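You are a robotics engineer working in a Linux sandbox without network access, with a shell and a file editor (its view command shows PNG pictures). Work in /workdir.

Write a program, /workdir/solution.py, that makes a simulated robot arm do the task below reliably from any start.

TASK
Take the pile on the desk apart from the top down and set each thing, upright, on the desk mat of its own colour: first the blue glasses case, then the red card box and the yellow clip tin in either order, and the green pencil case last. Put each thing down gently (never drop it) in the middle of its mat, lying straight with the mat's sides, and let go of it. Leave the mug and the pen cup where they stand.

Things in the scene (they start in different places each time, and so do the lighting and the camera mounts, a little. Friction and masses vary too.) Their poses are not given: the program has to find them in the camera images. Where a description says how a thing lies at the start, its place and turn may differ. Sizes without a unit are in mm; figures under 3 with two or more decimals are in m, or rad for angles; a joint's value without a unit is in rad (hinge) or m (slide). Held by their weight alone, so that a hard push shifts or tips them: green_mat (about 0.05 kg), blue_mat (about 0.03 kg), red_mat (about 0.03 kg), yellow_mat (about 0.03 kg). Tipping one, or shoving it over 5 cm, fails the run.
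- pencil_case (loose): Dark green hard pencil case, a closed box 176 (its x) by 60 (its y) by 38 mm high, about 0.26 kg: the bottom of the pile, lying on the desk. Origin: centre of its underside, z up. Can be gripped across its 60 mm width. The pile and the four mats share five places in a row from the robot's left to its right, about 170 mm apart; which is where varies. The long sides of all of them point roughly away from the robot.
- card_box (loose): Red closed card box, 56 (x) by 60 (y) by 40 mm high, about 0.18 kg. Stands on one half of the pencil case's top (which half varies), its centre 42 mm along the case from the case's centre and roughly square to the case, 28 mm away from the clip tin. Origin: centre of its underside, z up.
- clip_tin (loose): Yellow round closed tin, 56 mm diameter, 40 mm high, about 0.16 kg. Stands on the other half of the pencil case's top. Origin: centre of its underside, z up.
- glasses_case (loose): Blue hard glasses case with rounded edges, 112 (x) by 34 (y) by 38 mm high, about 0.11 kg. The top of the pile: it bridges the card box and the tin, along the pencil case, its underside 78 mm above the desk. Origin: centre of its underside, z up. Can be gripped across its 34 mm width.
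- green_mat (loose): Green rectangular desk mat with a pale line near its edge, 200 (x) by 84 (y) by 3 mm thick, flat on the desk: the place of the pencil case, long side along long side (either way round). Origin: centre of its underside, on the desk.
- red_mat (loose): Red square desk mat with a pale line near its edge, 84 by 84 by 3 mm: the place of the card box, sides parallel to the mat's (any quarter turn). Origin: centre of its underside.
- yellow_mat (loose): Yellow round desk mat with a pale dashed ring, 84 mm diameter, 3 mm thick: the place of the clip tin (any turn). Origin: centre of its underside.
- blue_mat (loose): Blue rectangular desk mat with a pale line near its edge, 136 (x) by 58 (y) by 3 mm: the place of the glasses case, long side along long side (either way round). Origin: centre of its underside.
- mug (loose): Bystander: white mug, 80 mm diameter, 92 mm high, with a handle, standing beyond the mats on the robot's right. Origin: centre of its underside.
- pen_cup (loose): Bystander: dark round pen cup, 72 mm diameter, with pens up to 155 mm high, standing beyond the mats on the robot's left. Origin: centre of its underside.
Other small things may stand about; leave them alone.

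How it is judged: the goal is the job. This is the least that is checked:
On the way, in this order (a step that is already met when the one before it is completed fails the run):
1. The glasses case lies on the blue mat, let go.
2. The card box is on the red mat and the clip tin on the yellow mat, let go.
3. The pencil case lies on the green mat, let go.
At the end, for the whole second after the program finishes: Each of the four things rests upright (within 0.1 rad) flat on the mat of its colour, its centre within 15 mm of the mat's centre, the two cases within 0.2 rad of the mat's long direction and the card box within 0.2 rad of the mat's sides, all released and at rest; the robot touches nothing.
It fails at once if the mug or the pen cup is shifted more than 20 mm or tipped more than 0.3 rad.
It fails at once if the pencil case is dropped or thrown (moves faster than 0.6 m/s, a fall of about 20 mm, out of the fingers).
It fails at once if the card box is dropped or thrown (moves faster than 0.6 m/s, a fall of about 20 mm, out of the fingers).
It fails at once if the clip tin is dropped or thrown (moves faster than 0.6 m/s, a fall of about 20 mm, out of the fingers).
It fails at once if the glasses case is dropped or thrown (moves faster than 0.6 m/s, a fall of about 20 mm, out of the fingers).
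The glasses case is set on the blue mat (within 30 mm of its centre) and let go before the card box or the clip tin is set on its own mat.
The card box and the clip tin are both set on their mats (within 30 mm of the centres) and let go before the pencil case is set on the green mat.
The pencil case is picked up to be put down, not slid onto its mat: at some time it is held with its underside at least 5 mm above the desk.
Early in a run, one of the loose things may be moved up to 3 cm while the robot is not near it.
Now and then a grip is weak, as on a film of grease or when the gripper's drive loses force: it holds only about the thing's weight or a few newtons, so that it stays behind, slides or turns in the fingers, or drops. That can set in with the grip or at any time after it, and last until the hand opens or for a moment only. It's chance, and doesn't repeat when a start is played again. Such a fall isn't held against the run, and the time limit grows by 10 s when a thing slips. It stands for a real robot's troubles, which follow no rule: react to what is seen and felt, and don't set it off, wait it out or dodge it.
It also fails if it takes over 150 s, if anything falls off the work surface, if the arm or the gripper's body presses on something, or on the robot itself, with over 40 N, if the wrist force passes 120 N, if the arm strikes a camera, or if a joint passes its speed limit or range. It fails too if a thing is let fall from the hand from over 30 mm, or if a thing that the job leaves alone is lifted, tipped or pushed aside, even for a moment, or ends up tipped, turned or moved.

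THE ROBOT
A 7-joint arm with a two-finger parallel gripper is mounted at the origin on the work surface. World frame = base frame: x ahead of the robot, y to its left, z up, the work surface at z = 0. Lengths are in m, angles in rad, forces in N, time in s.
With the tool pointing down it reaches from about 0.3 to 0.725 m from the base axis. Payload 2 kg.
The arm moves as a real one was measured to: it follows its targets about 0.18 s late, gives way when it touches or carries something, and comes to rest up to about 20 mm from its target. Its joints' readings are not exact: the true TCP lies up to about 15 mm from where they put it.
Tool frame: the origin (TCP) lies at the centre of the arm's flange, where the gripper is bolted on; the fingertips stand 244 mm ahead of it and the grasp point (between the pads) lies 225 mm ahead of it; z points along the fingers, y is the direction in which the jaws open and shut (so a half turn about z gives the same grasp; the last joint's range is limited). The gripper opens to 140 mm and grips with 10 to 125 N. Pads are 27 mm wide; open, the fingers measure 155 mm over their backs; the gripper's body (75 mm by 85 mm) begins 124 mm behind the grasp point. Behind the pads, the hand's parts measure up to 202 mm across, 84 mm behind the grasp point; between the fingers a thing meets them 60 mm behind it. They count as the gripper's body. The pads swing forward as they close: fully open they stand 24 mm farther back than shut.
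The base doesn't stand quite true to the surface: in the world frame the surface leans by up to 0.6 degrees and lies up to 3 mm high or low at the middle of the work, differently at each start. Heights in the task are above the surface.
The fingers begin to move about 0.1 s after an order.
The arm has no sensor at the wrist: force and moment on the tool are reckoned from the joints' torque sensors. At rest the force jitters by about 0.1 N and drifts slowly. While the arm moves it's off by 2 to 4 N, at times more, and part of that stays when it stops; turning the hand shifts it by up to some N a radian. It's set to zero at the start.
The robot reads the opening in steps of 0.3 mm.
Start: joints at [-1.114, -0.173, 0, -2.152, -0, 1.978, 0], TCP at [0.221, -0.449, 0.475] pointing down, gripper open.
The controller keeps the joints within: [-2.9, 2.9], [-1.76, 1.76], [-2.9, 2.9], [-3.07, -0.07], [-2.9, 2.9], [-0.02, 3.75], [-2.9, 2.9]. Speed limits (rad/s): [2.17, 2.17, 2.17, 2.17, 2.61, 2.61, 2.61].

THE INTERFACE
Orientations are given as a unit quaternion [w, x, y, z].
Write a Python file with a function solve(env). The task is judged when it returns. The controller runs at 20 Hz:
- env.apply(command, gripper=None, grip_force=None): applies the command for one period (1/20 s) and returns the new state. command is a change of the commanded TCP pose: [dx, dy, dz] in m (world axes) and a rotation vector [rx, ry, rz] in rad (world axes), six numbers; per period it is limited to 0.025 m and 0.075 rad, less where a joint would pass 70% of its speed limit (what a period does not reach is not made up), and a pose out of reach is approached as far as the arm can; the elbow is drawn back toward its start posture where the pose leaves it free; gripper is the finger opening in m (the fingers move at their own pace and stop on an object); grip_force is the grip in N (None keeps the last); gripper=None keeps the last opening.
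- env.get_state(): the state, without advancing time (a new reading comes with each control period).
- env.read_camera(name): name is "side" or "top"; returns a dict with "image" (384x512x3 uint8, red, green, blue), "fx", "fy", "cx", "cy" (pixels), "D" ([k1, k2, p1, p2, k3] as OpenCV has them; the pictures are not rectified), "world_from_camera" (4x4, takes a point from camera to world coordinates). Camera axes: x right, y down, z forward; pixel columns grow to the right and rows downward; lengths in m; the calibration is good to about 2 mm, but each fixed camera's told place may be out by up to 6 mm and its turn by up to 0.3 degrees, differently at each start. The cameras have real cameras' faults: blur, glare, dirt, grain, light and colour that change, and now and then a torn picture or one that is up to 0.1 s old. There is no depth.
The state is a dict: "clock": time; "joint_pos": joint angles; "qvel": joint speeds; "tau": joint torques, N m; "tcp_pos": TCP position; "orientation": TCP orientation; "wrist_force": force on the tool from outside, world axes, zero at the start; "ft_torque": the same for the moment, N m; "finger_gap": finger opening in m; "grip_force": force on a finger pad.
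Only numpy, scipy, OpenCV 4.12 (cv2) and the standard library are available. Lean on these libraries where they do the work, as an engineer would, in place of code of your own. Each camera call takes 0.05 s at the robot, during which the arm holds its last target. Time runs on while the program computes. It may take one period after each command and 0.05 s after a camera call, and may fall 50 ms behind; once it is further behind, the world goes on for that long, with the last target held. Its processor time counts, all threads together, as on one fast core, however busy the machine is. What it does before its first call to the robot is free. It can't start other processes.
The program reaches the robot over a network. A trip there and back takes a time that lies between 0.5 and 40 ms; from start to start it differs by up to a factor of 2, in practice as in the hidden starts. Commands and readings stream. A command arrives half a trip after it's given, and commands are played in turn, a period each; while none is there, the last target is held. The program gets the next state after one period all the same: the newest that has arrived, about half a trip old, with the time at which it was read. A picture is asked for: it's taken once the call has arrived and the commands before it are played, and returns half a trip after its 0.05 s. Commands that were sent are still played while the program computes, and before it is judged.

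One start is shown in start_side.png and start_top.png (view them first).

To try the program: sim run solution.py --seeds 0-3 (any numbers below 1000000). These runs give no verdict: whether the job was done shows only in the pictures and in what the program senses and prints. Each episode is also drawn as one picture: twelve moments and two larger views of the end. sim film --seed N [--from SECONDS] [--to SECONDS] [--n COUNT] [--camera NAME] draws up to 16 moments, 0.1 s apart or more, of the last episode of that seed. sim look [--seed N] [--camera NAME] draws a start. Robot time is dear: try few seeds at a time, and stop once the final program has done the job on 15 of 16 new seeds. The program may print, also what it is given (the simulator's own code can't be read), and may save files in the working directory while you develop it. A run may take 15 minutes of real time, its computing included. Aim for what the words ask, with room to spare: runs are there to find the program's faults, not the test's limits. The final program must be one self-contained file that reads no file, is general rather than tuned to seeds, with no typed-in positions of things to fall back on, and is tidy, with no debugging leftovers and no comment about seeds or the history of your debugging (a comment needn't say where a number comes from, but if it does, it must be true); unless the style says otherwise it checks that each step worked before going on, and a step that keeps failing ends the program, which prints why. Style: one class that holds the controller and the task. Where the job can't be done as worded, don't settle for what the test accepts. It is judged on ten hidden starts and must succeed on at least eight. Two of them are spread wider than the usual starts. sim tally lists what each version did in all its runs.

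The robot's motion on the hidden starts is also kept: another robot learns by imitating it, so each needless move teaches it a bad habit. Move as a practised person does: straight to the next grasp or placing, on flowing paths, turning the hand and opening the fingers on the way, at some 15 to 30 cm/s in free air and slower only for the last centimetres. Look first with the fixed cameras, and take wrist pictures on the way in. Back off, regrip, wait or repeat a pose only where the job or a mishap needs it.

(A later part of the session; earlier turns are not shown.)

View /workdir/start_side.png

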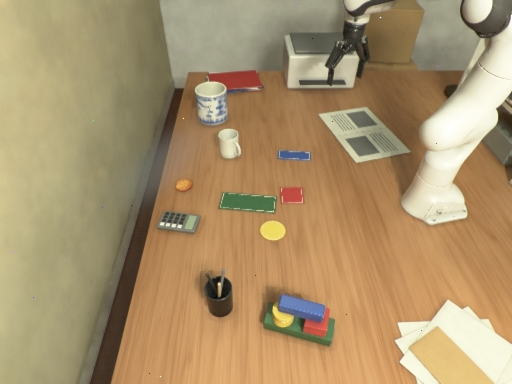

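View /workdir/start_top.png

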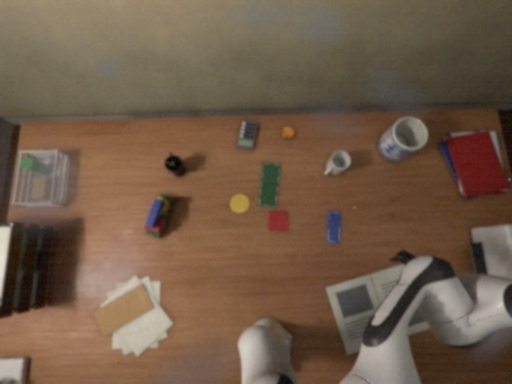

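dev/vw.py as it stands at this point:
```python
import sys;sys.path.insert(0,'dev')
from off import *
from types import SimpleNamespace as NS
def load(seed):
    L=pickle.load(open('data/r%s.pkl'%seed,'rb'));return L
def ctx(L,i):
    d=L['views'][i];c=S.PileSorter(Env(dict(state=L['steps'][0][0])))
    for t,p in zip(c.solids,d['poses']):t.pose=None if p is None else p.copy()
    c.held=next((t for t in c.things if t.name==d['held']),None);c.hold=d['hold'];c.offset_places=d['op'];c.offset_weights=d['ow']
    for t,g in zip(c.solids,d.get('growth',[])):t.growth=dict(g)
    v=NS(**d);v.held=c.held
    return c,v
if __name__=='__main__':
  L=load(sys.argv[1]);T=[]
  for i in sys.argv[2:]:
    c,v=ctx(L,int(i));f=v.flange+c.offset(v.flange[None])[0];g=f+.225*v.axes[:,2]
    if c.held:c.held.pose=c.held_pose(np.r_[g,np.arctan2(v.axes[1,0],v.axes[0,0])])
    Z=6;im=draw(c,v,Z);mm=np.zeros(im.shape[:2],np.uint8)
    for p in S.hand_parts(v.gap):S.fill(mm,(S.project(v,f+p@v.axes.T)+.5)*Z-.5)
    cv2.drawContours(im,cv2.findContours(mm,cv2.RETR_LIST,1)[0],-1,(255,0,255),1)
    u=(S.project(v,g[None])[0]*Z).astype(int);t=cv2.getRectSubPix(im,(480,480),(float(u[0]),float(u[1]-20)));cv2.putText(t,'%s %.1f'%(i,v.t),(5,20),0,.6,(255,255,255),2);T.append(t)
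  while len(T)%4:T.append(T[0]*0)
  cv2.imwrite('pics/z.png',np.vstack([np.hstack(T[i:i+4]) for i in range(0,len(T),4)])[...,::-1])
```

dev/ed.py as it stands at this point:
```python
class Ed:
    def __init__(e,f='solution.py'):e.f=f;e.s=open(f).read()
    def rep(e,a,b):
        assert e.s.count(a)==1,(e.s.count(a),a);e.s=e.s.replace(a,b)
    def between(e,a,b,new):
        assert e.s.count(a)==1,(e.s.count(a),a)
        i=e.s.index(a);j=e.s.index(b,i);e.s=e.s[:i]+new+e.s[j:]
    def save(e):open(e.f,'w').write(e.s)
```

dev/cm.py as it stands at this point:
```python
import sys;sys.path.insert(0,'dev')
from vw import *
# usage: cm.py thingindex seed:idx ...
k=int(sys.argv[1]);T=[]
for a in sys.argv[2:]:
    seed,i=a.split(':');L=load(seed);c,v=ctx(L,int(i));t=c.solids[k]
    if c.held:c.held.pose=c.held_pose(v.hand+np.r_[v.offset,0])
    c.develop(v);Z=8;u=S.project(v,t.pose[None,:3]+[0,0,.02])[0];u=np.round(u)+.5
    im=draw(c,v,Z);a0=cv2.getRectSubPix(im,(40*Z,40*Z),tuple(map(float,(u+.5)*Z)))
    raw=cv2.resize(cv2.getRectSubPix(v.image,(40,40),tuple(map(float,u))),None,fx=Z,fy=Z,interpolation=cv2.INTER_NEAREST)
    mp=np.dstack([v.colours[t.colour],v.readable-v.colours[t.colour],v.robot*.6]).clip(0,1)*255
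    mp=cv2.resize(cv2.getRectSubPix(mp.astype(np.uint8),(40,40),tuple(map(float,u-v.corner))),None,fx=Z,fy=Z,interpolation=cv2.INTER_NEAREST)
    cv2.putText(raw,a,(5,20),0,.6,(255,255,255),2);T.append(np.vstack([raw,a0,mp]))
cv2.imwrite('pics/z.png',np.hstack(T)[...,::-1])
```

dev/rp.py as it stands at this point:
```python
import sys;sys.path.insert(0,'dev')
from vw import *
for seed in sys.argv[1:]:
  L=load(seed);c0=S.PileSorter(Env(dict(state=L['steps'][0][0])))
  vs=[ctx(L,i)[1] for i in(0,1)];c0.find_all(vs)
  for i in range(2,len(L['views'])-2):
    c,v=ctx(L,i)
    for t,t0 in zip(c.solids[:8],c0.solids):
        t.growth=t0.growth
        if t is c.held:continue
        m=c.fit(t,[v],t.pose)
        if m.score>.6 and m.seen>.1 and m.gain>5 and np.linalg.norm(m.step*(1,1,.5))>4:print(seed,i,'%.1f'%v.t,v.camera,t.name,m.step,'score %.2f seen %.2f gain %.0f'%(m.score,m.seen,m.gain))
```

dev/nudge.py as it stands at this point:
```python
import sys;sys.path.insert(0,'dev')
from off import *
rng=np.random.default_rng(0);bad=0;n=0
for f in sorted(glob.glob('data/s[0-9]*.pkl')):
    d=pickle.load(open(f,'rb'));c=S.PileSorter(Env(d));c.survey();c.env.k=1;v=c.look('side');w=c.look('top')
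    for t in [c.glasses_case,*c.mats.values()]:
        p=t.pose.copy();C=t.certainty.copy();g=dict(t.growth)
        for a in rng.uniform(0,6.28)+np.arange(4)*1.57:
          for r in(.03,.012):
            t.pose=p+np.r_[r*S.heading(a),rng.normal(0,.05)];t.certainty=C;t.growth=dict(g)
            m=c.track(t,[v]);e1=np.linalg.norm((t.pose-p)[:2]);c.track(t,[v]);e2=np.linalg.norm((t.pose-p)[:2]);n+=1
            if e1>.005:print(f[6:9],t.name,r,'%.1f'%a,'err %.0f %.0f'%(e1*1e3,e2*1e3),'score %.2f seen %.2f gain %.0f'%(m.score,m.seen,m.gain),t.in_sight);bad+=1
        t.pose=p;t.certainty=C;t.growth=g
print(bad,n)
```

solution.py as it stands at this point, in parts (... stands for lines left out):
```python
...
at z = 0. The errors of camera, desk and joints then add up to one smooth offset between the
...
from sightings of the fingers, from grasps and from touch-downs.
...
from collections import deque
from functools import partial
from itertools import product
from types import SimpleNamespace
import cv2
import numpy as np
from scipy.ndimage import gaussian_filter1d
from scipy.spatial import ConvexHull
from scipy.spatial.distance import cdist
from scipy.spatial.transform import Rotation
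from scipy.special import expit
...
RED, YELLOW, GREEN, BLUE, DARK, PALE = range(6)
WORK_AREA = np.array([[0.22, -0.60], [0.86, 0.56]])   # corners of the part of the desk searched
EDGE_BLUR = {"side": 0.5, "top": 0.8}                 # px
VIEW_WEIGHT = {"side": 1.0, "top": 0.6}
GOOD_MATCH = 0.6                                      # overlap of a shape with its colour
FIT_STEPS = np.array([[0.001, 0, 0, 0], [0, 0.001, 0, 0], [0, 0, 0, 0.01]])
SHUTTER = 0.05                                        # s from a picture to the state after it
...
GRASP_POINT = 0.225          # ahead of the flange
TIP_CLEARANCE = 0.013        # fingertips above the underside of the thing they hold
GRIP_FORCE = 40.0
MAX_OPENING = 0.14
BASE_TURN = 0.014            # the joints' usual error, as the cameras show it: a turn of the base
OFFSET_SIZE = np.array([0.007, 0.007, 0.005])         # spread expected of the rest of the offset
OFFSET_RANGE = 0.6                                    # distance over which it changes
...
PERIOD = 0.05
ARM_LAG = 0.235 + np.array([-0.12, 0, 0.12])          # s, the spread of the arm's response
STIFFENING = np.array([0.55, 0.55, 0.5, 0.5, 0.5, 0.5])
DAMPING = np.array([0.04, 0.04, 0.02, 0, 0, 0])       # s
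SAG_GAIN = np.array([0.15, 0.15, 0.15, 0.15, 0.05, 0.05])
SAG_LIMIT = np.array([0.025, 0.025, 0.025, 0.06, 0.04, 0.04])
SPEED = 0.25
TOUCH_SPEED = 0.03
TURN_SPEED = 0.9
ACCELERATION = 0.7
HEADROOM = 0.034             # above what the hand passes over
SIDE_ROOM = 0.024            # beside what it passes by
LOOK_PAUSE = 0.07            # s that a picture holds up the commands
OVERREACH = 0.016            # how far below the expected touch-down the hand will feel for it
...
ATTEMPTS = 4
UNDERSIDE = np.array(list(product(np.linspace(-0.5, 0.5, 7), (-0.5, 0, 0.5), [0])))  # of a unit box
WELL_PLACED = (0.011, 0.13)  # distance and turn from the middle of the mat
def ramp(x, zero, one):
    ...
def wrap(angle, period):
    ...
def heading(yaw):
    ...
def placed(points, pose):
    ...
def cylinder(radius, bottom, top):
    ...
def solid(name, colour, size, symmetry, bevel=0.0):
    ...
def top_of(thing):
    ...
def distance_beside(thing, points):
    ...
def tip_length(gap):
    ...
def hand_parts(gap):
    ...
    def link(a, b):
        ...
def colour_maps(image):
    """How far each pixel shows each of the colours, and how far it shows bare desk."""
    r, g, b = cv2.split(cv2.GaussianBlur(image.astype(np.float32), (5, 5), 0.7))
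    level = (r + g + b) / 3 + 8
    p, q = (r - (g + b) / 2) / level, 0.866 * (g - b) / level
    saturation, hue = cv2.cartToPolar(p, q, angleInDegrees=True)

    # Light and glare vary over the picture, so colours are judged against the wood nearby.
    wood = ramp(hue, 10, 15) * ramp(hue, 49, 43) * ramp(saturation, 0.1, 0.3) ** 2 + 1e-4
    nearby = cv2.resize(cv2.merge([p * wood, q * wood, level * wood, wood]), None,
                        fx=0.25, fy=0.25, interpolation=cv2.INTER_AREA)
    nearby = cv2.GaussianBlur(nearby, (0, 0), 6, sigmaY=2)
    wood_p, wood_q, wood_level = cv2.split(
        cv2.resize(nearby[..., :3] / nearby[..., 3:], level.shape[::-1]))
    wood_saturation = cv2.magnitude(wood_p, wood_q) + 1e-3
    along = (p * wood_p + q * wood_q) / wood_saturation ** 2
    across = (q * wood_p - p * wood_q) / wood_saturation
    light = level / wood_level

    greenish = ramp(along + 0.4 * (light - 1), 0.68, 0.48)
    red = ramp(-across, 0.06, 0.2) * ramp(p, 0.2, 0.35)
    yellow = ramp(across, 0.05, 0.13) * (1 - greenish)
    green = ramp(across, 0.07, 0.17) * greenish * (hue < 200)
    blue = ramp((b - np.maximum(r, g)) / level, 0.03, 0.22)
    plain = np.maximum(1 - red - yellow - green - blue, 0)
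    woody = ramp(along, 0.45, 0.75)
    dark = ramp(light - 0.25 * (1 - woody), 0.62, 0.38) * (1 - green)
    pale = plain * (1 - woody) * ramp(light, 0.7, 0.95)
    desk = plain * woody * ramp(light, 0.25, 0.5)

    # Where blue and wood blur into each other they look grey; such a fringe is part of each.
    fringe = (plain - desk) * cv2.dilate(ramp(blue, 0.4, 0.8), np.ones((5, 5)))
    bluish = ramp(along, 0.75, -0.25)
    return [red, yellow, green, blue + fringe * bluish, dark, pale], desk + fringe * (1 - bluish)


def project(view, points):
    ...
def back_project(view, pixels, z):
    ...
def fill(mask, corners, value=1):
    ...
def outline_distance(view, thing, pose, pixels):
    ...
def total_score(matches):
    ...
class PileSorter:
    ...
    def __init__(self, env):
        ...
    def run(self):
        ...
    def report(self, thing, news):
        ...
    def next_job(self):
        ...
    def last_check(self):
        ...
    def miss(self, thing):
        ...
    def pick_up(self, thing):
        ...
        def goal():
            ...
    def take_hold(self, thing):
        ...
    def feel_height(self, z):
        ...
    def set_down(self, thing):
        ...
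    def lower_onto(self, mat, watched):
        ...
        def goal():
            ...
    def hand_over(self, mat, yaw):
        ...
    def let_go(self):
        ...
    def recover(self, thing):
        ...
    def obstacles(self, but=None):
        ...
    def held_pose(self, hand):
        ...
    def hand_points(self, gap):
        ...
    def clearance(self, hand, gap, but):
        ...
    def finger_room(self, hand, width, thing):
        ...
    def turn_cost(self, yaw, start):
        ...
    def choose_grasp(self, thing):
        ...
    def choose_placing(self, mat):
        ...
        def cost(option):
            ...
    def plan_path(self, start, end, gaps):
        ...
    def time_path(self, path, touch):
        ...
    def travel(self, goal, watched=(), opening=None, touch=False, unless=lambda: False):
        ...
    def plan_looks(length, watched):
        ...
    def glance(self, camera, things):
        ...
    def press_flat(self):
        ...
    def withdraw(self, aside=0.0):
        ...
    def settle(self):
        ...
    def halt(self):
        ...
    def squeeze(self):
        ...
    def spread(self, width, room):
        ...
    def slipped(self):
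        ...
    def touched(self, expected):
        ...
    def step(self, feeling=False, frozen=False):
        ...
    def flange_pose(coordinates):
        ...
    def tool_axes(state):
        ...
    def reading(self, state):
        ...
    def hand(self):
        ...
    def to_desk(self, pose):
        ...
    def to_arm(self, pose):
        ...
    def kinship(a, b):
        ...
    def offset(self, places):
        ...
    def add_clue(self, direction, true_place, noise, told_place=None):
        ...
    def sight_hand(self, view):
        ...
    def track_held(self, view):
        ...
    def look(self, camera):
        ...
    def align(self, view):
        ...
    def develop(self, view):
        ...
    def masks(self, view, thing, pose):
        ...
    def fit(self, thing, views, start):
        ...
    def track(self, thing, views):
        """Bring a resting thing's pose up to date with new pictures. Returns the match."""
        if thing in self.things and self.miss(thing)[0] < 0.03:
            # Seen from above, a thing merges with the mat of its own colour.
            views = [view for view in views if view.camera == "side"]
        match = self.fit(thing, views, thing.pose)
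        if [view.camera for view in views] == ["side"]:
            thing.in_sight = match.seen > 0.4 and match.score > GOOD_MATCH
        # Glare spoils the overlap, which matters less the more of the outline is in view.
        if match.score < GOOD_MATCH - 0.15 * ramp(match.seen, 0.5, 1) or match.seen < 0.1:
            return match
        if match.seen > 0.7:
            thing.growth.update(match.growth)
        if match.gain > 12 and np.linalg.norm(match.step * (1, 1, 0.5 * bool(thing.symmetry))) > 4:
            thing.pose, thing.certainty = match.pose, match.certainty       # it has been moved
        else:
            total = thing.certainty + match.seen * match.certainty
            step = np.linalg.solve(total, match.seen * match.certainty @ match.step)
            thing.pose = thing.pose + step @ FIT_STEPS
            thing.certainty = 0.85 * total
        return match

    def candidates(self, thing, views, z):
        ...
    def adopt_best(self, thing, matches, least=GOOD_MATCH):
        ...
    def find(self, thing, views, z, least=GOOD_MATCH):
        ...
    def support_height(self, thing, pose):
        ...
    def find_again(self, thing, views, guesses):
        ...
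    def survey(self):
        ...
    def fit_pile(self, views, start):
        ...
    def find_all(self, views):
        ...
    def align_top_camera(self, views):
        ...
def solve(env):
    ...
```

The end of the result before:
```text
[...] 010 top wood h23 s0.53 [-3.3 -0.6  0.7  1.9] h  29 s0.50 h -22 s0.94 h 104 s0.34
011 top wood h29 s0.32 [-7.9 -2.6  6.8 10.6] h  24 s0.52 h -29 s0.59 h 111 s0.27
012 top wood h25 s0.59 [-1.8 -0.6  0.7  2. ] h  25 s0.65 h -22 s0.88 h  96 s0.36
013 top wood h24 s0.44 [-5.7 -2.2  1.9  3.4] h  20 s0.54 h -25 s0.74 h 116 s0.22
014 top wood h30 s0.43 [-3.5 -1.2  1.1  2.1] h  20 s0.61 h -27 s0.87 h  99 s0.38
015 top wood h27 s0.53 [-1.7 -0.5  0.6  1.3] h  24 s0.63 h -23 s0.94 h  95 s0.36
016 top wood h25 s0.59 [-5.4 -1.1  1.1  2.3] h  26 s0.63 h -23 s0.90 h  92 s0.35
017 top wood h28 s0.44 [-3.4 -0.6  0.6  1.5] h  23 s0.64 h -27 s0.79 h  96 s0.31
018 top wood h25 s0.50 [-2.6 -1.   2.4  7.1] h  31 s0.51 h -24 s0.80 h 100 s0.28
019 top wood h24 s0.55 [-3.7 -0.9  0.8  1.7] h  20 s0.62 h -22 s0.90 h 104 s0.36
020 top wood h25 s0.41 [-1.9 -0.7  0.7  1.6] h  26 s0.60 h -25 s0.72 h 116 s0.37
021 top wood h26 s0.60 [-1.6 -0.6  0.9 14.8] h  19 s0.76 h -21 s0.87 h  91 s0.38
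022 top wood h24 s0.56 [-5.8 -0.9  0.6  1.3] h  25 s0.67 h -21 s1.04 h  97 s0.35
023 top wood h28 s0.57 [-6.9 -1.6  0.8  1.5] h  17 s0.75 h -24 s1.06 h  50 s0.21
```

```bash
cd /workdir && cat > dev/fj.py <<'EOF'
import sys;sys.path.insert(0,'dev')
from vw import *
# false jumps of placed things: replay every side view with believed placing poses
tot=[]
for seed in sys.argv[1:]:
  L=load(seed);c0=S.PileSorter(Env(dict(state=L['steps'][0][0])))
  c0.find_all([ctx(L,i)[1] for i in(0,1)]);first={};E={}
  for i in range(2,len(L['views'])):
    c,v=ctx(L,i)
    if v.camera!='side':continue
    for k,(t,t0) in enumerate(zip(c.things,c0.things)):
        if t is c.held or c.miss(t)[0]>.03:continue
        t.pose=first.setdefault(k,t.pose.copy()).copy()
        m=c.fit(t,[v],t.pose)
        if m.score>.6 and m.seen>.1:E.setdefault(t.name[:4],[]).append([*m.step,m.gain,m.score,m.seen])
  for k,e in E.items():
    e=np.array(e);j=e[:,3].argmax();print(seed,k,len(e),'median',np.median(e[:,:3],0),'max gain %.0f'%e[j,3],e[j,:3],'score %.2f seen %.2f'%tuple(e[j,4:]))
EOF
OMP_NUM_THREADS=1 python3 dev/fj.py 4 1 5 6 14 20 21 > /tmp/before.txt
cat > /tmp/p.py <<'EOF'
import sys;sys.path.insert(0,'dev')
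from ed import Ed
e=Ed()
e.between('''    wood = ramp(hue, 10, 15)''','''    light = level / wood_level''','''    # In warm light yellow passes for wood at first; the second round leaves it out.
    wood = ramp(hue, 10, 15) * ramp(hue, 49, 43) * ramp(saturation, 0.1, 0.3) ** 2
    for _ in range(2):
        wood += 1e-4
        nearby = cv2.resize(cv2.merge([p * wood, q * wood, level * wood, wood]), None,
                            fx=0.25, fy=0.25, interpolation=cv2.INTER_AREA)
        nearby = cv2.GaussianBlur(nearby, (0, 0), 6, sigmaY=2)
        wood_p, wood_q, wood_level = cv2.split(
            cv2.resize(nearby[..., :3] / nearby[..., 3:], level.shape[::-1]))
        wood_saturation = cv2.magnitude(wood_p, wood_q) + 1e-3
        across = (q * wood_p - p * wood_q) / wood_saturation
        wood *= ramp(across, 0.08, 0.04)
    along = (p * wood_p + q * wood_q) / wood_saturation ** 2
''')
e.save()
EOF
python3 /tmp/p.py; OMP_NUM_THREADS=1 python3 dev/fj.py 4 1 5 6 14 20 21 > /tmp/after.txt; paste /tmp/before.txt /tmp/after.txt | column -t -s$'\t'; python3 dev/cm.py 2 4:22 4:25 4:26 4:28 4:32 4:-2
```

View /workdir/pics/z.png

```text
bash: column: command not found
```

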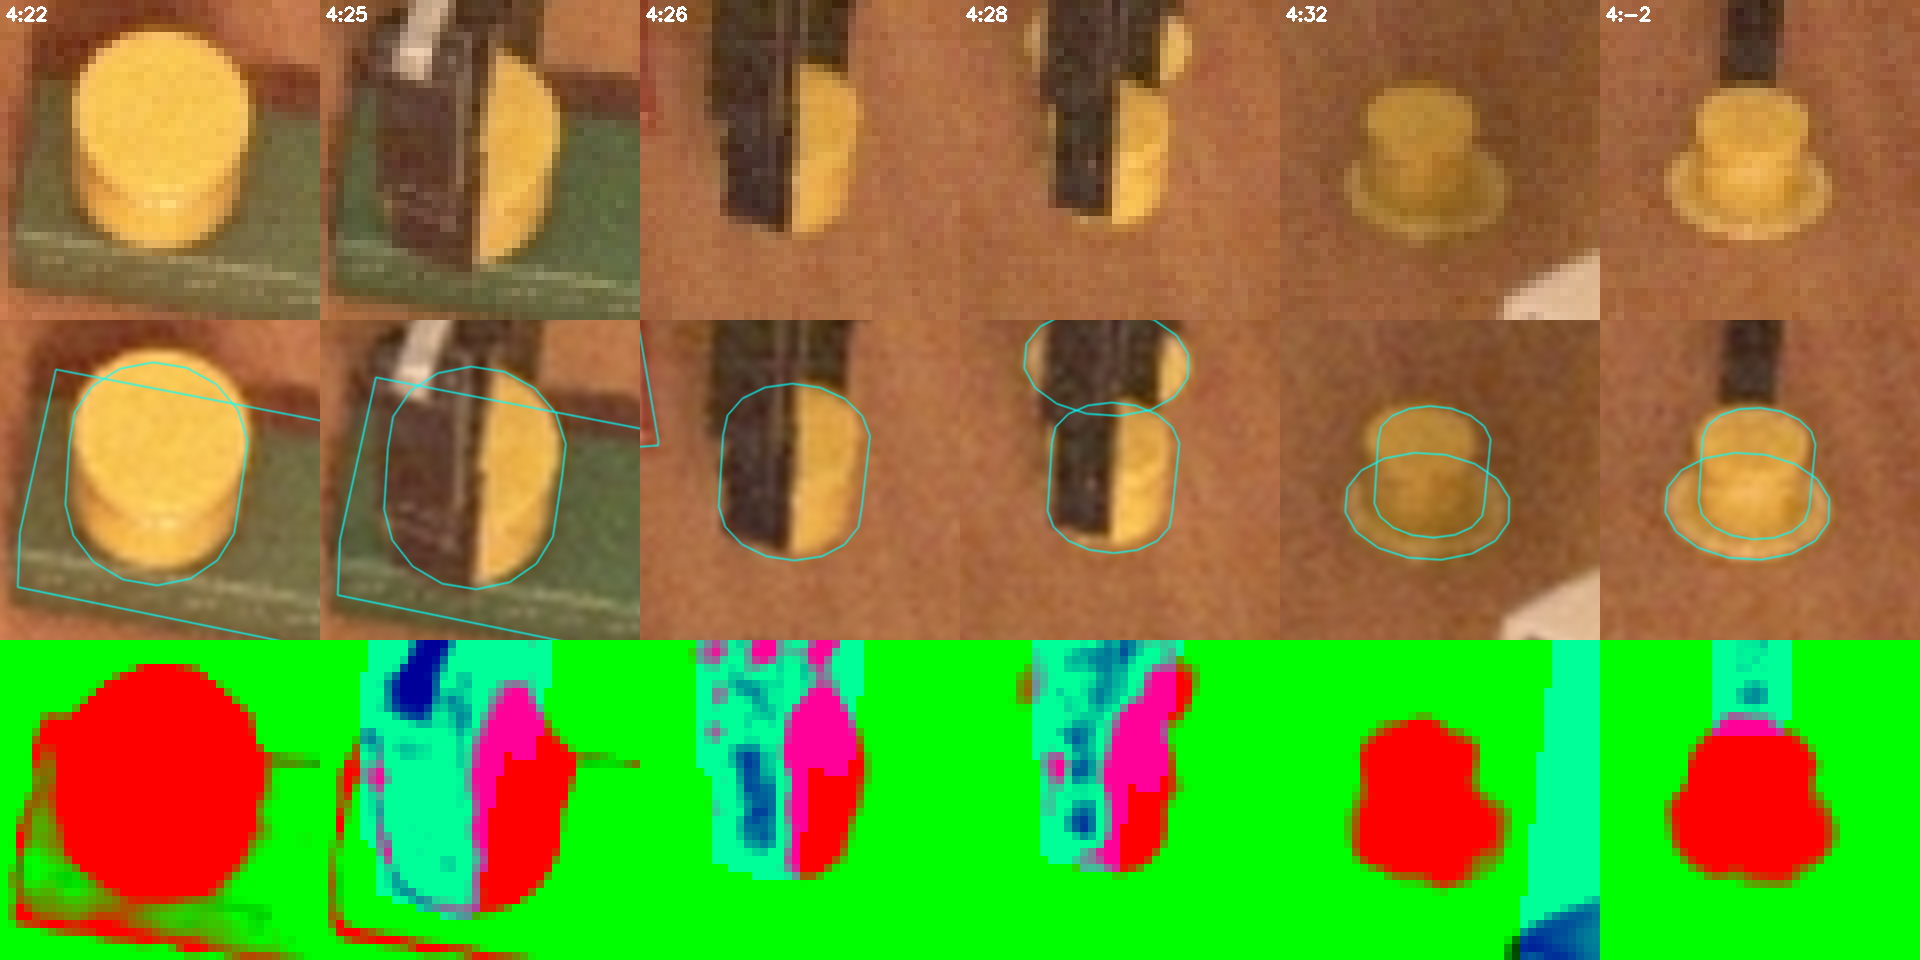

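```bash
cd /workdir && cat > dev/sc.py <<'EOF'
import sys;sys.path.insert(0,'dev')
from vw import *
R={}
for f in sorted(glob.glob('data/s[0-9]*.pkl')):
    c=S.PileSorter(Env(pickle.load(open(f,'rb'))));c.survey()
    for n in('side','top'):
        v=c.look(n)
        for t in c.solids[:8]:
            m=c.fit(t,[v],t.pose);R.setdefault((t.name,n,'start'),[]).append([m.score,m.growth[n],np.linalg.norm(m.step[:2])])
for seed in (4,1,5,6,14,20,21,11):
    L=load(seed)
    for i in range(2,len(L['views'])):
        c,v=ctx(L,i)
        if v.camera!='side' or seed==11 and i>26:continue
        for t in (c.clip_tin,c.pencil_case,c.mats[S.YELLOW],c.mats[S.GREEN]):
            if t is c.held:continue
            t.growth={'side':.3};m=c.fit(t,[v],t.pose)
            if m.seen>.6:R.setdefault((t.name,'side','run'),[]).append([m.score,m.growth['side'],np.linalg.norm(m.step[:2])])
np.set_printoptions(precision=2)
for k,r in R.items():
    r=np.array(r)
    if any(w in k[0] for w in('tin','pencil','yellow','green')) or '-a' in sys.argv:print(k,'score',np.percentile(r[:,0],[0,10,50]),'growth',np.percentile(r[:,1],[0,50,100]),'step',np.percentile(r[:,2],[50,90]))
EOF
export OMP_NUM_THREADS=1; python3 dev/sc.py -a
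cat > /tmp/p.py <<'EOF'
import sys;sys.path.insert(0,'dev')
from ed import Ed
e=Ed()
e.rep('''    greenish = ramp(along + 0.4 * (light - 1), 0.68, 0.48)
''','''    greenish = np.maximum(ramp(along + 0.4 * (light - 1), 0.68, 0.48),
                          ramp(saturation / wood_saturation + 0.4 * (light - 1), 0.88, 0.72))
''')
e.save()
EOF
python3 /tmp/p.py; echo; python3 dev/sc.py; python3 dev/cm.py 2 4:22 4:25 20:15 21:17 14:18 5:18
```

View /workdir/pics/z.png

```text
('glasses case', 'side', 'start') score [0.83 0.85 0.87] growth [-0.78 -0.07  0.2 ] step [0.22 0.53]
('card box', 'side', 'start') score [0.81 0.86 0.89] growth [-0.91 -0.36 -0.04] step [0.41 0.78]
('clip tin', 'side', 'start') score [0.83 0.84 0.88] growth [-0.2   0.33  0.89] step [0.56 2.06]
('pencil case', 'side', 'start') score [0.85 0.88 0.93] growth [-1.18 -0.62 -0.39] step [0.77 2.01]
('blue mat', 'side', 'start') score [0.77 0.82 0.86] growth [-0.91 -0.18  0.07] step [0.06 0.15]
('red mat', 'side', 'start') score [0.59 0.75 0.79] growth [-3.1  -0.95 -0.34] step [0.29 0.74]
('yellow mat', 'side', 'start') score [0.84 0.85 0.9 ] growth [-0.01  0.63  0.93] step [0.08 0.2 ]
('green mat', 'side', 'start') score [0.94 0.95 0.96] growth [-0.92 -0.58 -0.25] step [0.17 0.41]
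('glasses case', 'top', 'start') score [0.71 0.74 0.77] growth [-0.65  0.18  1.2 ] step [1.6  3.49]
('card box', 'top', 'start') score [0.   0.47 0.56] growth [-0.56 -0.31  0.14] step [2.11 3.29]
('clip tin', 'top', 'start') score [0.   0.04 0.48] growth [-0.34  0.03  0.51] step [ 6.25 11.62]
('pencil case', 'top', 'start') score [0.18 0.47 0.55] growth [-1.34 -0.78 -0.27] step [3.3  6.45]
('blue mat', 'top', 'start') score [0.83 0.83 0.85] growth [-0.19  0.13  0.82] step [0.47 1.39]
('red mat', 'top', 'start') score [0.74 0.76 0.79] growth [-1.   -0.61 -0.08] step [0.69 2.07]
('yellow mat', 'top', 'start') score [0.81 0.83 0.85] growth [0.03 0.63 1.01] step [0.42 1.01]
('green mat', 'top', 'start') score [0.89 0.94 0.95] growth [-1.1  -0.41 -0.07] step [0.76 1.3 ]
('clip tin', 'side', 'run') score [0.64 0.86 0.89] growth [-0.71  0.59  1.62] step [2.52 5.07]
('pencil case', 'side', 'run') score [0.42 0.84 0.93] growth [-1.52 -0.52 -0.14] step [1.12 2.57]
('yellow mat', 'side', 'run') score [0.72 0.84 0.89] growth [0.06 0.5  0.79] step [0.51 1.42]
('green mat', 'side', 'run') score [0.68 0.93 0.96] growth [-0.9  -0.43 -0.08] step [ 0.39 14.88]

('clip tin', 'side', 'start') score [0.73 0.85 0.88] growth [-0.51  0.18  0.46] step [0.39 1.33]
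('pencil case', 'side', 'start') score [0.87 0.89 0.92] growth [-1.03 -0.47 -0.17] step [0.73 1.65]
('yellow mat', 'side', 'start') score [0.72 0.77 0.89] growth [-1.28  0.61  0.93] step [0.12 0.59]
('green mat', 'side', 'start') score [0.93 0.94 0.96] growth [-0.82 -0.48 -0.15] step [0.13 0.41]
('clip tin', 'top', 'start') score [0.   0.   0.39] growth [-0.43 -0.16  0.38] step [4.55 9.08]
('pencil case', 'top', 'start') score [0.18 0.49 0.57] growth [-1.06 -0.65 -0.27] step [3.59 5.83]
('yellow mat', 'top', 'start') score [0.81 0.83 0.85] growth [0.03 0.62 1.01] step [0.62 1.8 ]
('green mat', 'top', 'start') score [0.89 0.93 0.94] growth [-0.99 -0.26  0.08] step [0.77 1.82]
('clip tin', 'side', 'run') score [0.6  0.85 0.9 ] growth [-0.76  0.49  0.87] step [3.3  6.17]
('pencil case', 'side', 'run') score [0.73 0.87 0.93] growth [-1.05 -0.41 -0.02] step [0.99 3.85]
('yellow mat', 'side', 'run') score [0.67 0.72 0.88] growth [-0.59  0.47  0.8 ] step [0.67 3.79]
('green mat', 'side', 'run') score [0.79 0.93 0.96] growth [-0.7  -0.33 -0.04] step [ 0.36 14.76]
```

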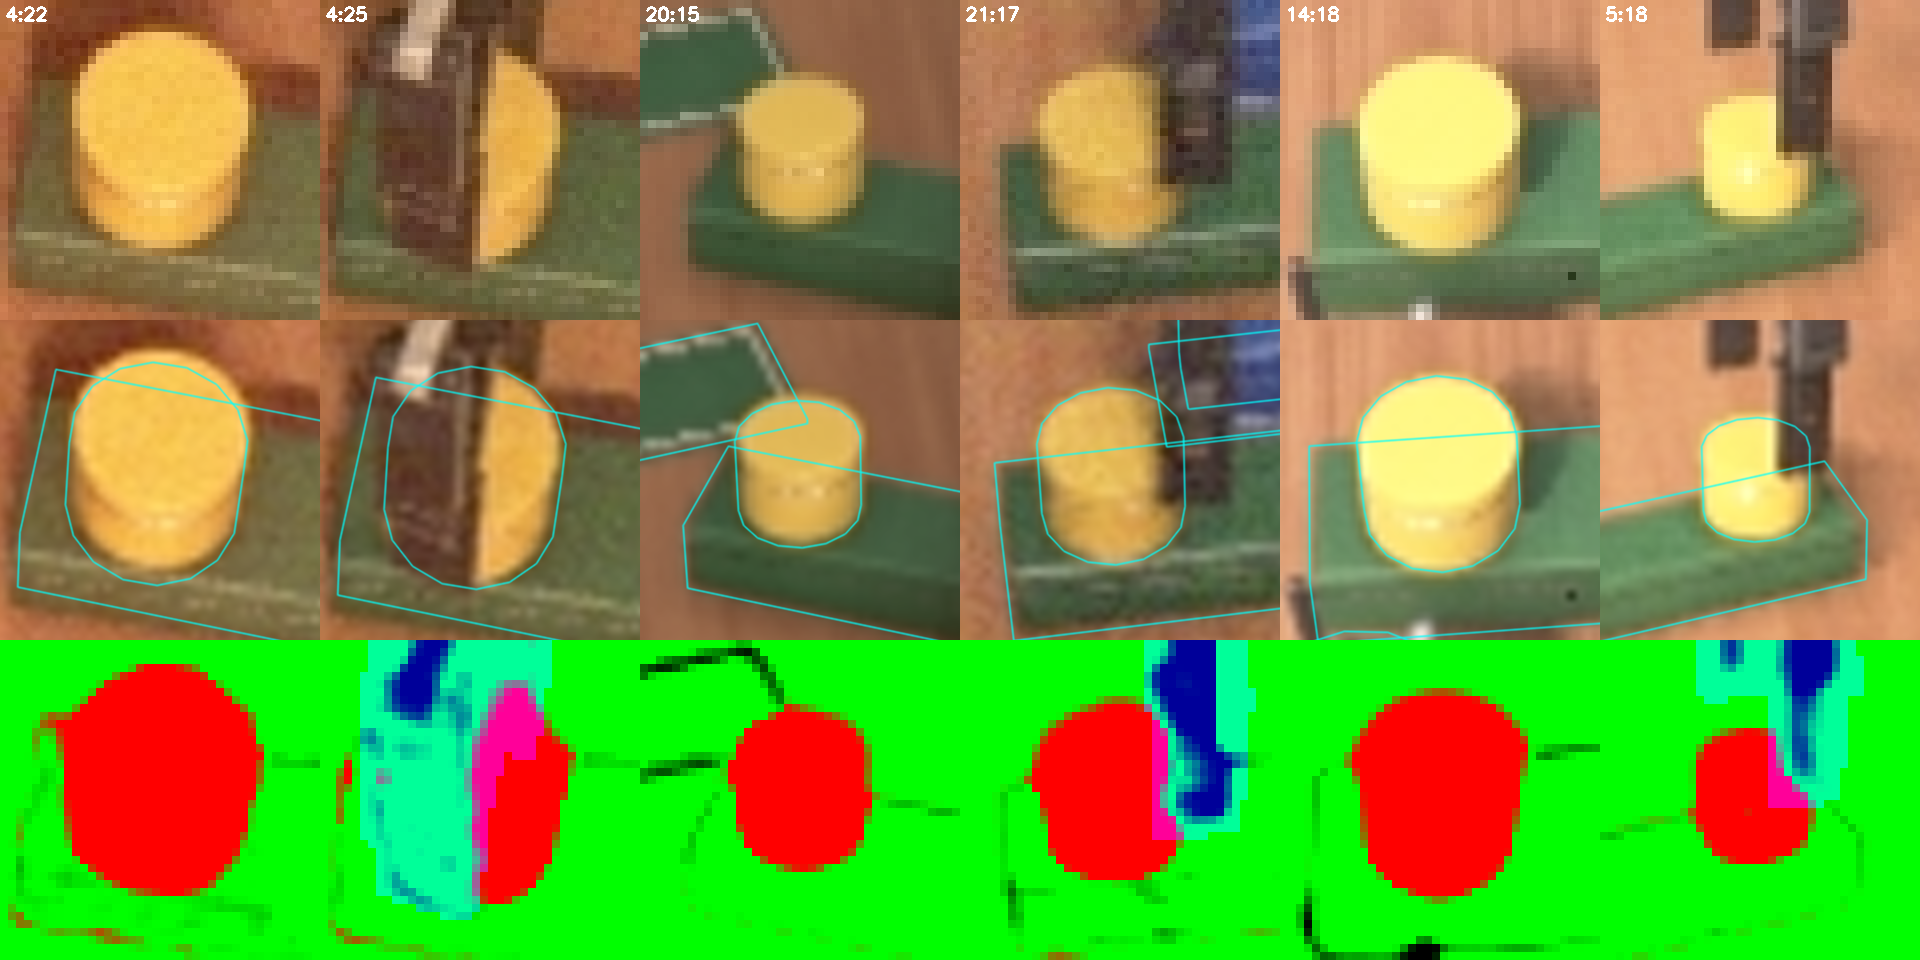

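```bash
cd /workdir && export OMP_NUM_THREADS=1; cat > /tmp/p.py <<'EOF'
import sys;sys.path.insert(0,'dev')
from ed import Ed
e=Ed()
e.between('''    greenish = np.maximum(''','''    red = ramp(''','''    dull = ramp(saturation / wood_saturation, 0.95, 0.8) * ramp(light, 1.1, 0.95)
    greenish = np.maximum(ramp(along + 0.4 * (light - 1), 0.68, 0.48), dull)
''')
e.rep('''        if match.seen > 0.7:
''','''        if match.seen > 0.7 and match.score > 0.75:
''')
e.save()
EOF
python3 /tmp/p.py; python3 dev/sc.py;  python3 dev/fj.py 4 1 5 6 14 20 21; python3 dev/off.py | cut -c1-200
```

```text
('clip tin', 'side', 'start') score [0.83 0.84 0.88] growth [-0.46  0.21  0.51] step [0.44 1.56]
('pencil case', 'side', 'start') score [0.87 0.88 0.92] growth [-1.09 -0.48 -0.2 ] step [0.71 1.71]
('yellow mat', 'side', 'start') score [0.84 0.85 0.9 ] growth [-0.01  0.63  0.93] step [0.07 0.19]
('green mat', 'side', 'start') score [0.91 0.94 0.96] growth [-0.82 -0.48 -0.16] step [0.13 0.37]
('clip tin', 'top', 'start') score [0.   0.01 0.41] growth [-0.37 -0.07  0.49] step [ 4.3 10.5]
('pencil case', 'top', 'start') score [0.19 0.47 0.57] growth [-1.13 -0.66 -0.28] step [3.76 6.27]
('yellow mat', 'top', 'start') score [0.81 0.83 0.85] growth [0.03 0.62 1.01] step [0.42 1.  ]
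('green mat', 'top', 'start') score [0.89 0.93 0.94] growth [-0.99 -0.3   0.06] step [0.76 1.33]
('clip tin', 'side', 'run') score [0.62 0.87 0.9 ] growth [-0.83  0.49  0.85] step [3.44 5.63]
('pencil case', 'side', 'run') score [0.73 0.85 0.93] growth [-1.05 -0.42 -0.04] step [1.04 3.64]
('yellow mat', 'side', 'run') score [0.72 0.84 0.89] growth [0.06 0.5  0.79] step [0.5  1.44]
('green mat', 'side', 'run') score [0.74 0.91 0.96] growth [-0.73 -0.34 -0.05] step [ 0.42 14.75]
4 glas 40 median [ 1.2 -3.4  3.4] max gain 12 [ 1.3 -3.8  3.2] score 0.85 seen 0.41
4 card 27 median [-0.4  1.5  2.4] max gain 11 [-1.4 10.6 -5.7] score 0.61 seen 0.14
4 clip 16 median [ 5.9 10.6  1.7] max gain 34 [ 7.7 11.9  7. ] score 0.81 seen 0.54
4 penc 10 median [ 2.1  0.9 -0.1] max gain 3 [ 2.   1.3 -0.2] score 0.92 seen 0.30
1 glas 14 median [ 0.9 -0.4  1.8] max gain 3 [ 0.8 -6.1 16.8] score 0.78 seen 0.26
1 card 15 median [1.  2.8 0.7] max gain 7 [0.6 3.5 1.4] score 0.88 seen 0.24
1 clip 4 median [-0.   2.2  0.5] max gain 1 [-0.1  2.3  0.3] score 0.87 seen 0.41
1 penc 2 median [ 1.5  2.4 -1.3] max gain 15 [ 1.9  2.5 -1. ] score 0.94 seen 0.25
5 glas 23 median [-0.5 -4.  -3.5] max gain 12 [-0.7 -4.2 -4. ] score 0.84 seen 0.37
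5 card 13 median [ 0.7  0.5 -0.8] max gain 0 [ 0.8  1.  -2.9] score 0.87 seen 0.32
5 clip 9 median [0.8 1.5 1.4] max gain 3 [ 0.9  2.3 -0.5] score 0.88 seen 0.28
5 penc 2 median [ 3.4 -1.7  0. ] max gain 3 [ 4.  -1.8 -0.1] score 0.95 seen 0.23
6 glas 18 median [ 0.8 -2.7 -2.4] max gain 4 [ 4.  -2.3 -2.4] score 0.84 seen 0.36
6 card 13 median [ 2.2 -2.  -0.3] max gain 3 [ 2.4 -2.2 -1.2] score 0.88 seen 0.28
6 clip 6 median [ 1.8 -3.6  0.1] max gain 7 [ 2.6 -4.2  0.7] score 0.85 seen 0.28
6 penc 2 median [ 2.3 -3.2 -1.3] max gain 41 [ 3.1 -3.7 -1.2] score 0.96 seen 0.37
14 glas 21 median [-0.1 -2.8  4. ] max gain 5 [-2.  -2.2  5.2] score 0.85 seen 0.35
14 card 10 median [ 1.9 -0.4 -5.1] max gain 1 [ 1.6 -0.1 -0.5] score 0.85 seen 0.35
14 clip 10 median [-1.4  0.9  0.5] max gain 2 [-0.9  1.4 -1.1] score 0.91 seen 0.21
14 penc 2 median [ 1.3 -3.4 -0.7] max gain 7 [ 0.8 -3.7 -0.8] score 0.94 seen 0.42
20 glas 22 median [-0.4 -3.3 -0.6] max gain 5 [-0.4 -3.5 -0.8] score 0.87 seen 0.42
20 card 15 median [ 1.5 -1.3  1.9] max gain 2 [ 1.8 -1.5  0.9] score 0.89 seen 0.27
20 clip 6 median [ 2.8  0.9 -0.9] max gain 2 [ 3.   1.1 -0.5] score 0.86 seen 0.44
20 penc 2 median [ 2.5 -1.9 -1.3] max gain 4 [ 3.  -2.1 -0.9] score 0.95 seen 0.32
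21 glas 21 median [ 2.3 -0.5  6.4] max gain 3 [ 0.4 -0.9  7.5] score 0.85 seen 0.37
21 card 16 median [-2.2  4.7  5.3] max gain 12 [-3.8  5.1 11.9] score 0.73 seen 0.27
21 clip 2 median [ 4.4 -0.6 -1.9] max gain 8 [ 5.7 -3.8 -2.5] score 0.82 seen 0.44
21 penc 2 median [ 0.8 -1.   0.9] max gain 2 [ 0.6 -1.1  1.9] score 0.93 seen 0.31
000 1.34s  1, 1(87/80) -1,-0(86/62)  1,-3(88/60)  3, 3(91/66) -1,-0(87/86)  0,-0(79/79) -0,-0(86/86) -2, 2(97/89) -4,-5(87/88) -2, 0(68/72) rep 0.1 0.00
001 1.15s -1,-1(86/77)  3, 1(88/46)  3, 1(88/59)  0, 3(88/61)  0, 0(81/85)  0,-1(76/77) -0, 0(89/85)  0, 1(97/95)  2,-12(80/84)  1,-0(65/76) rep 0.2 0.00
002 1.21s -1,-0(88/78)  0, 2(91/57)  3,-4(88/ 5) -1,-0(94/64) -0, 0(88/84) -0, 0(80/81)  2,-0(90/84)  1, 0(96/94) -4,-0(96/88)  1, 4(76/72) rep 0.3 0.01
003 1.07s -0,-1(88/78) -2, 3(91/59) -6, 8(91/41)  2, 1(94/47) -0, 0(77/86)  0, 0(79/79)  0, 1(95/85) -0,-0(94/95) -1,-5(91/85)  2, 4(71/75) rep 0.1 0.00
004 1.05s -1,-1(88/76) -1, 3(91/66)  2,17(86/59) -2,-3(90/52)  1, 1(87/84) -0, 0(81/80)  0,-0(87/85)  0, 0(91/93) -4,-4(92/85)  3,-4(61/78) rep 1.7 0.01
005 1.30s  1, 1(85/81) -0,-3(89/64) -1,-4(86/58)  7, 6(92/69) -0,-0(89/87) -1,-2(80/78)  0, 0(86/84)  1, 1(97/97) -5,-4(95/86) 13,11(70/79) rep 0.4 0.01
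006 1.18s -2,-1(83/79) -1, 1(87/61)  1,-5(87/62) -8, 2(87/57)  1, 1(84/84)  0, 0(84/81)  1, 1(89/83) -1,-0(97/94) -1,-4(84/89)  1, 0(66/81) rep 0.5 0.01
007 1.20s -2, 1(86/76) -2,-1(87/54) -3, 0(90/27)  4, 1(92/55) -0, 0(86/85)  1,-0(79/78) -0,-0(95/86)  1,-0(97/93) -3,-2(91/86)  4,-3(76/78) rep 0.3 0.01
008 1.33s -0, 0(85/80)  0, 0(90/76)  2,-0(87/48)  4, 5(92/51) -0, 0(86/85)  0,-1(79/80) -0, 1(95/85) -0, 0(98/93) -1,-3(89/88)  0, 4(78/78) rep 0.6 0.01
009 1.19s -2,-0(87/74)  1,-2(91/47)  5,-3(90/41)  3, 4(93/57)  0,-1(89/86)  0, 1(80/76)  0, 0(84/86)  0, 1(97/95) -2,-13(81/84)  0, 2(82/72) rep 0.4 0.01
010 1.12s -3,-2(88/79) -4,-1(89/55)  1, 7(90/37)  0,-1(95/57)  1,-0(88/84) -1, 0(77/78)  2, 1(95/85)  1, 1(97/96) -1,-3(87/87)  5, 1(77/78) rep 0.3 0.01
011 1.25s  3,-0(88/79)  5, 3(88/ 0)  7, 8(83/ 5) -5,-1(90/33)  1,-1(83/88) -0, 2(78/74) -0, 1(91/84) -2,-1(96/96)  4,-13(82/86) -2, 4(77/77) rep 1.5 0.02
012 1.14s -5,-2(88/77) -1,-3(90/67)  0, 3(89/ 2) -1, 2(93/19)  1,-0(91/85)  3, 1(81/77)  1,-0(88/84)  0, 0(95/95) -1,-3(95/85)  5, 4(83/76) rep 0.5 0.01
013 1.28s -0, 0(85/80)  3, 1(82/58) -1,-6(83/62)  6, 6(89/61)  1,-1(84/84) -1, 0(77/75)  0, 0(93/81)  0,-1(97/97) -1, 0(90/85)  6, 6(74/83) rep 0.3 0.01
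014 1.19s -4,-1(90/75) -3, 2(89/51) 16,-1(90/ 0)  3, 6(93/51)  3,-0(88/86) -3, 1(79/81)  0, 0(92/83)  1,-0(95/94)  1,-1(95/85)  6, 5(75/83) rep 0.2 0.01
015 1.23s -3,-1(85/76) -0,-3(85/54)  0,-4(83/60)  2, 3(87/56)  0,-0(89/84)  0, 3(68/79) -0, 0(95/86)  0, 0(94/94)  2,-5(82/80)  3, 3(82/76) rep 0.2 0.00
016 1.11s -2,-0(87/71)  2,-0(88/42) -1,-2(87/33) -3, 1(88/57)  0,-0(86/83) -0, 1(78/80)  1,-0(95/86)  1,-0(96/94)  1,-10(85/78)  6,14(56/74) rep 0.3 0.01
017 1.40s -1,-0(88/76)  0, 0(89/59)  2, 4(86/ 0)  3, 5(93/57)  0,-0(89/85)  0, 0(79/78)  1, 0(84/85)  1,-0(95/95)  2,-2(95/88)  7, 1(79/76) rep 1.3 0.02
018 1.10s -2,-0(85/76)  0, 2(81/56)  5, 5(85/ 0)  5, 6(90/57)  0,-0(96/86) -1,-1(80/77)  0, 0(89/86)  1, 0(95/96)  5,-38(78/85)  5, 0(71/73) rep 0.1 0.00
019 1.18s -0, 1(86/78) -1, 0(86/67) -5, 0(85/44)  2, 4(90/59)  0,-1(83/83) -0, 2(80/80)  0,-1(94/83)  1,-1(96/95) -3,-2(95/85) -0,-1(73/79) rep 0.1 0.00
020 1.36s -2, 0(87/78)  2, 0(88/55)  1, 4(88/ 5)  2, 4(93/49)  0,-0(89/85)  1, 0(75/78)  1, 0(88/84)  0,-0(96/96) -3,-5(88/87)  1, 5(72/77) rep 0.4 0.01
021 1.32s -3,-1(87/74) -2,-1(88/54) -3, 8(90/33)  4, 0(93/55)  3,-0(83/83)  2,-3(59/79) -0,-0(84/84) -0, 0(95/93) -1,-2(87/87)  3,-1(80/77) rep 1.5 0.01
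022 1.21s -2, 1(87/73)  3, 1(90/50)  3, 0(89/55) -0, 4(93/56)  1, 0(83/85)  1,-1(76/80) -0, 0(94/86) -0,-0(97/93) -3,-1(93/88)  1, 1(72/81) rep 0.1 0.00
023 1.08s -1,-2(91/77)  2, 0(90/58)  6, 9(90/58)  4,-7(94/63) -0, 0(82/84) -0,-1(80/80)  0, 1(89/83)  0, 1(98/91) -1,-8(85/89)  2, 1(77/77) rep 0.3 0.00
```

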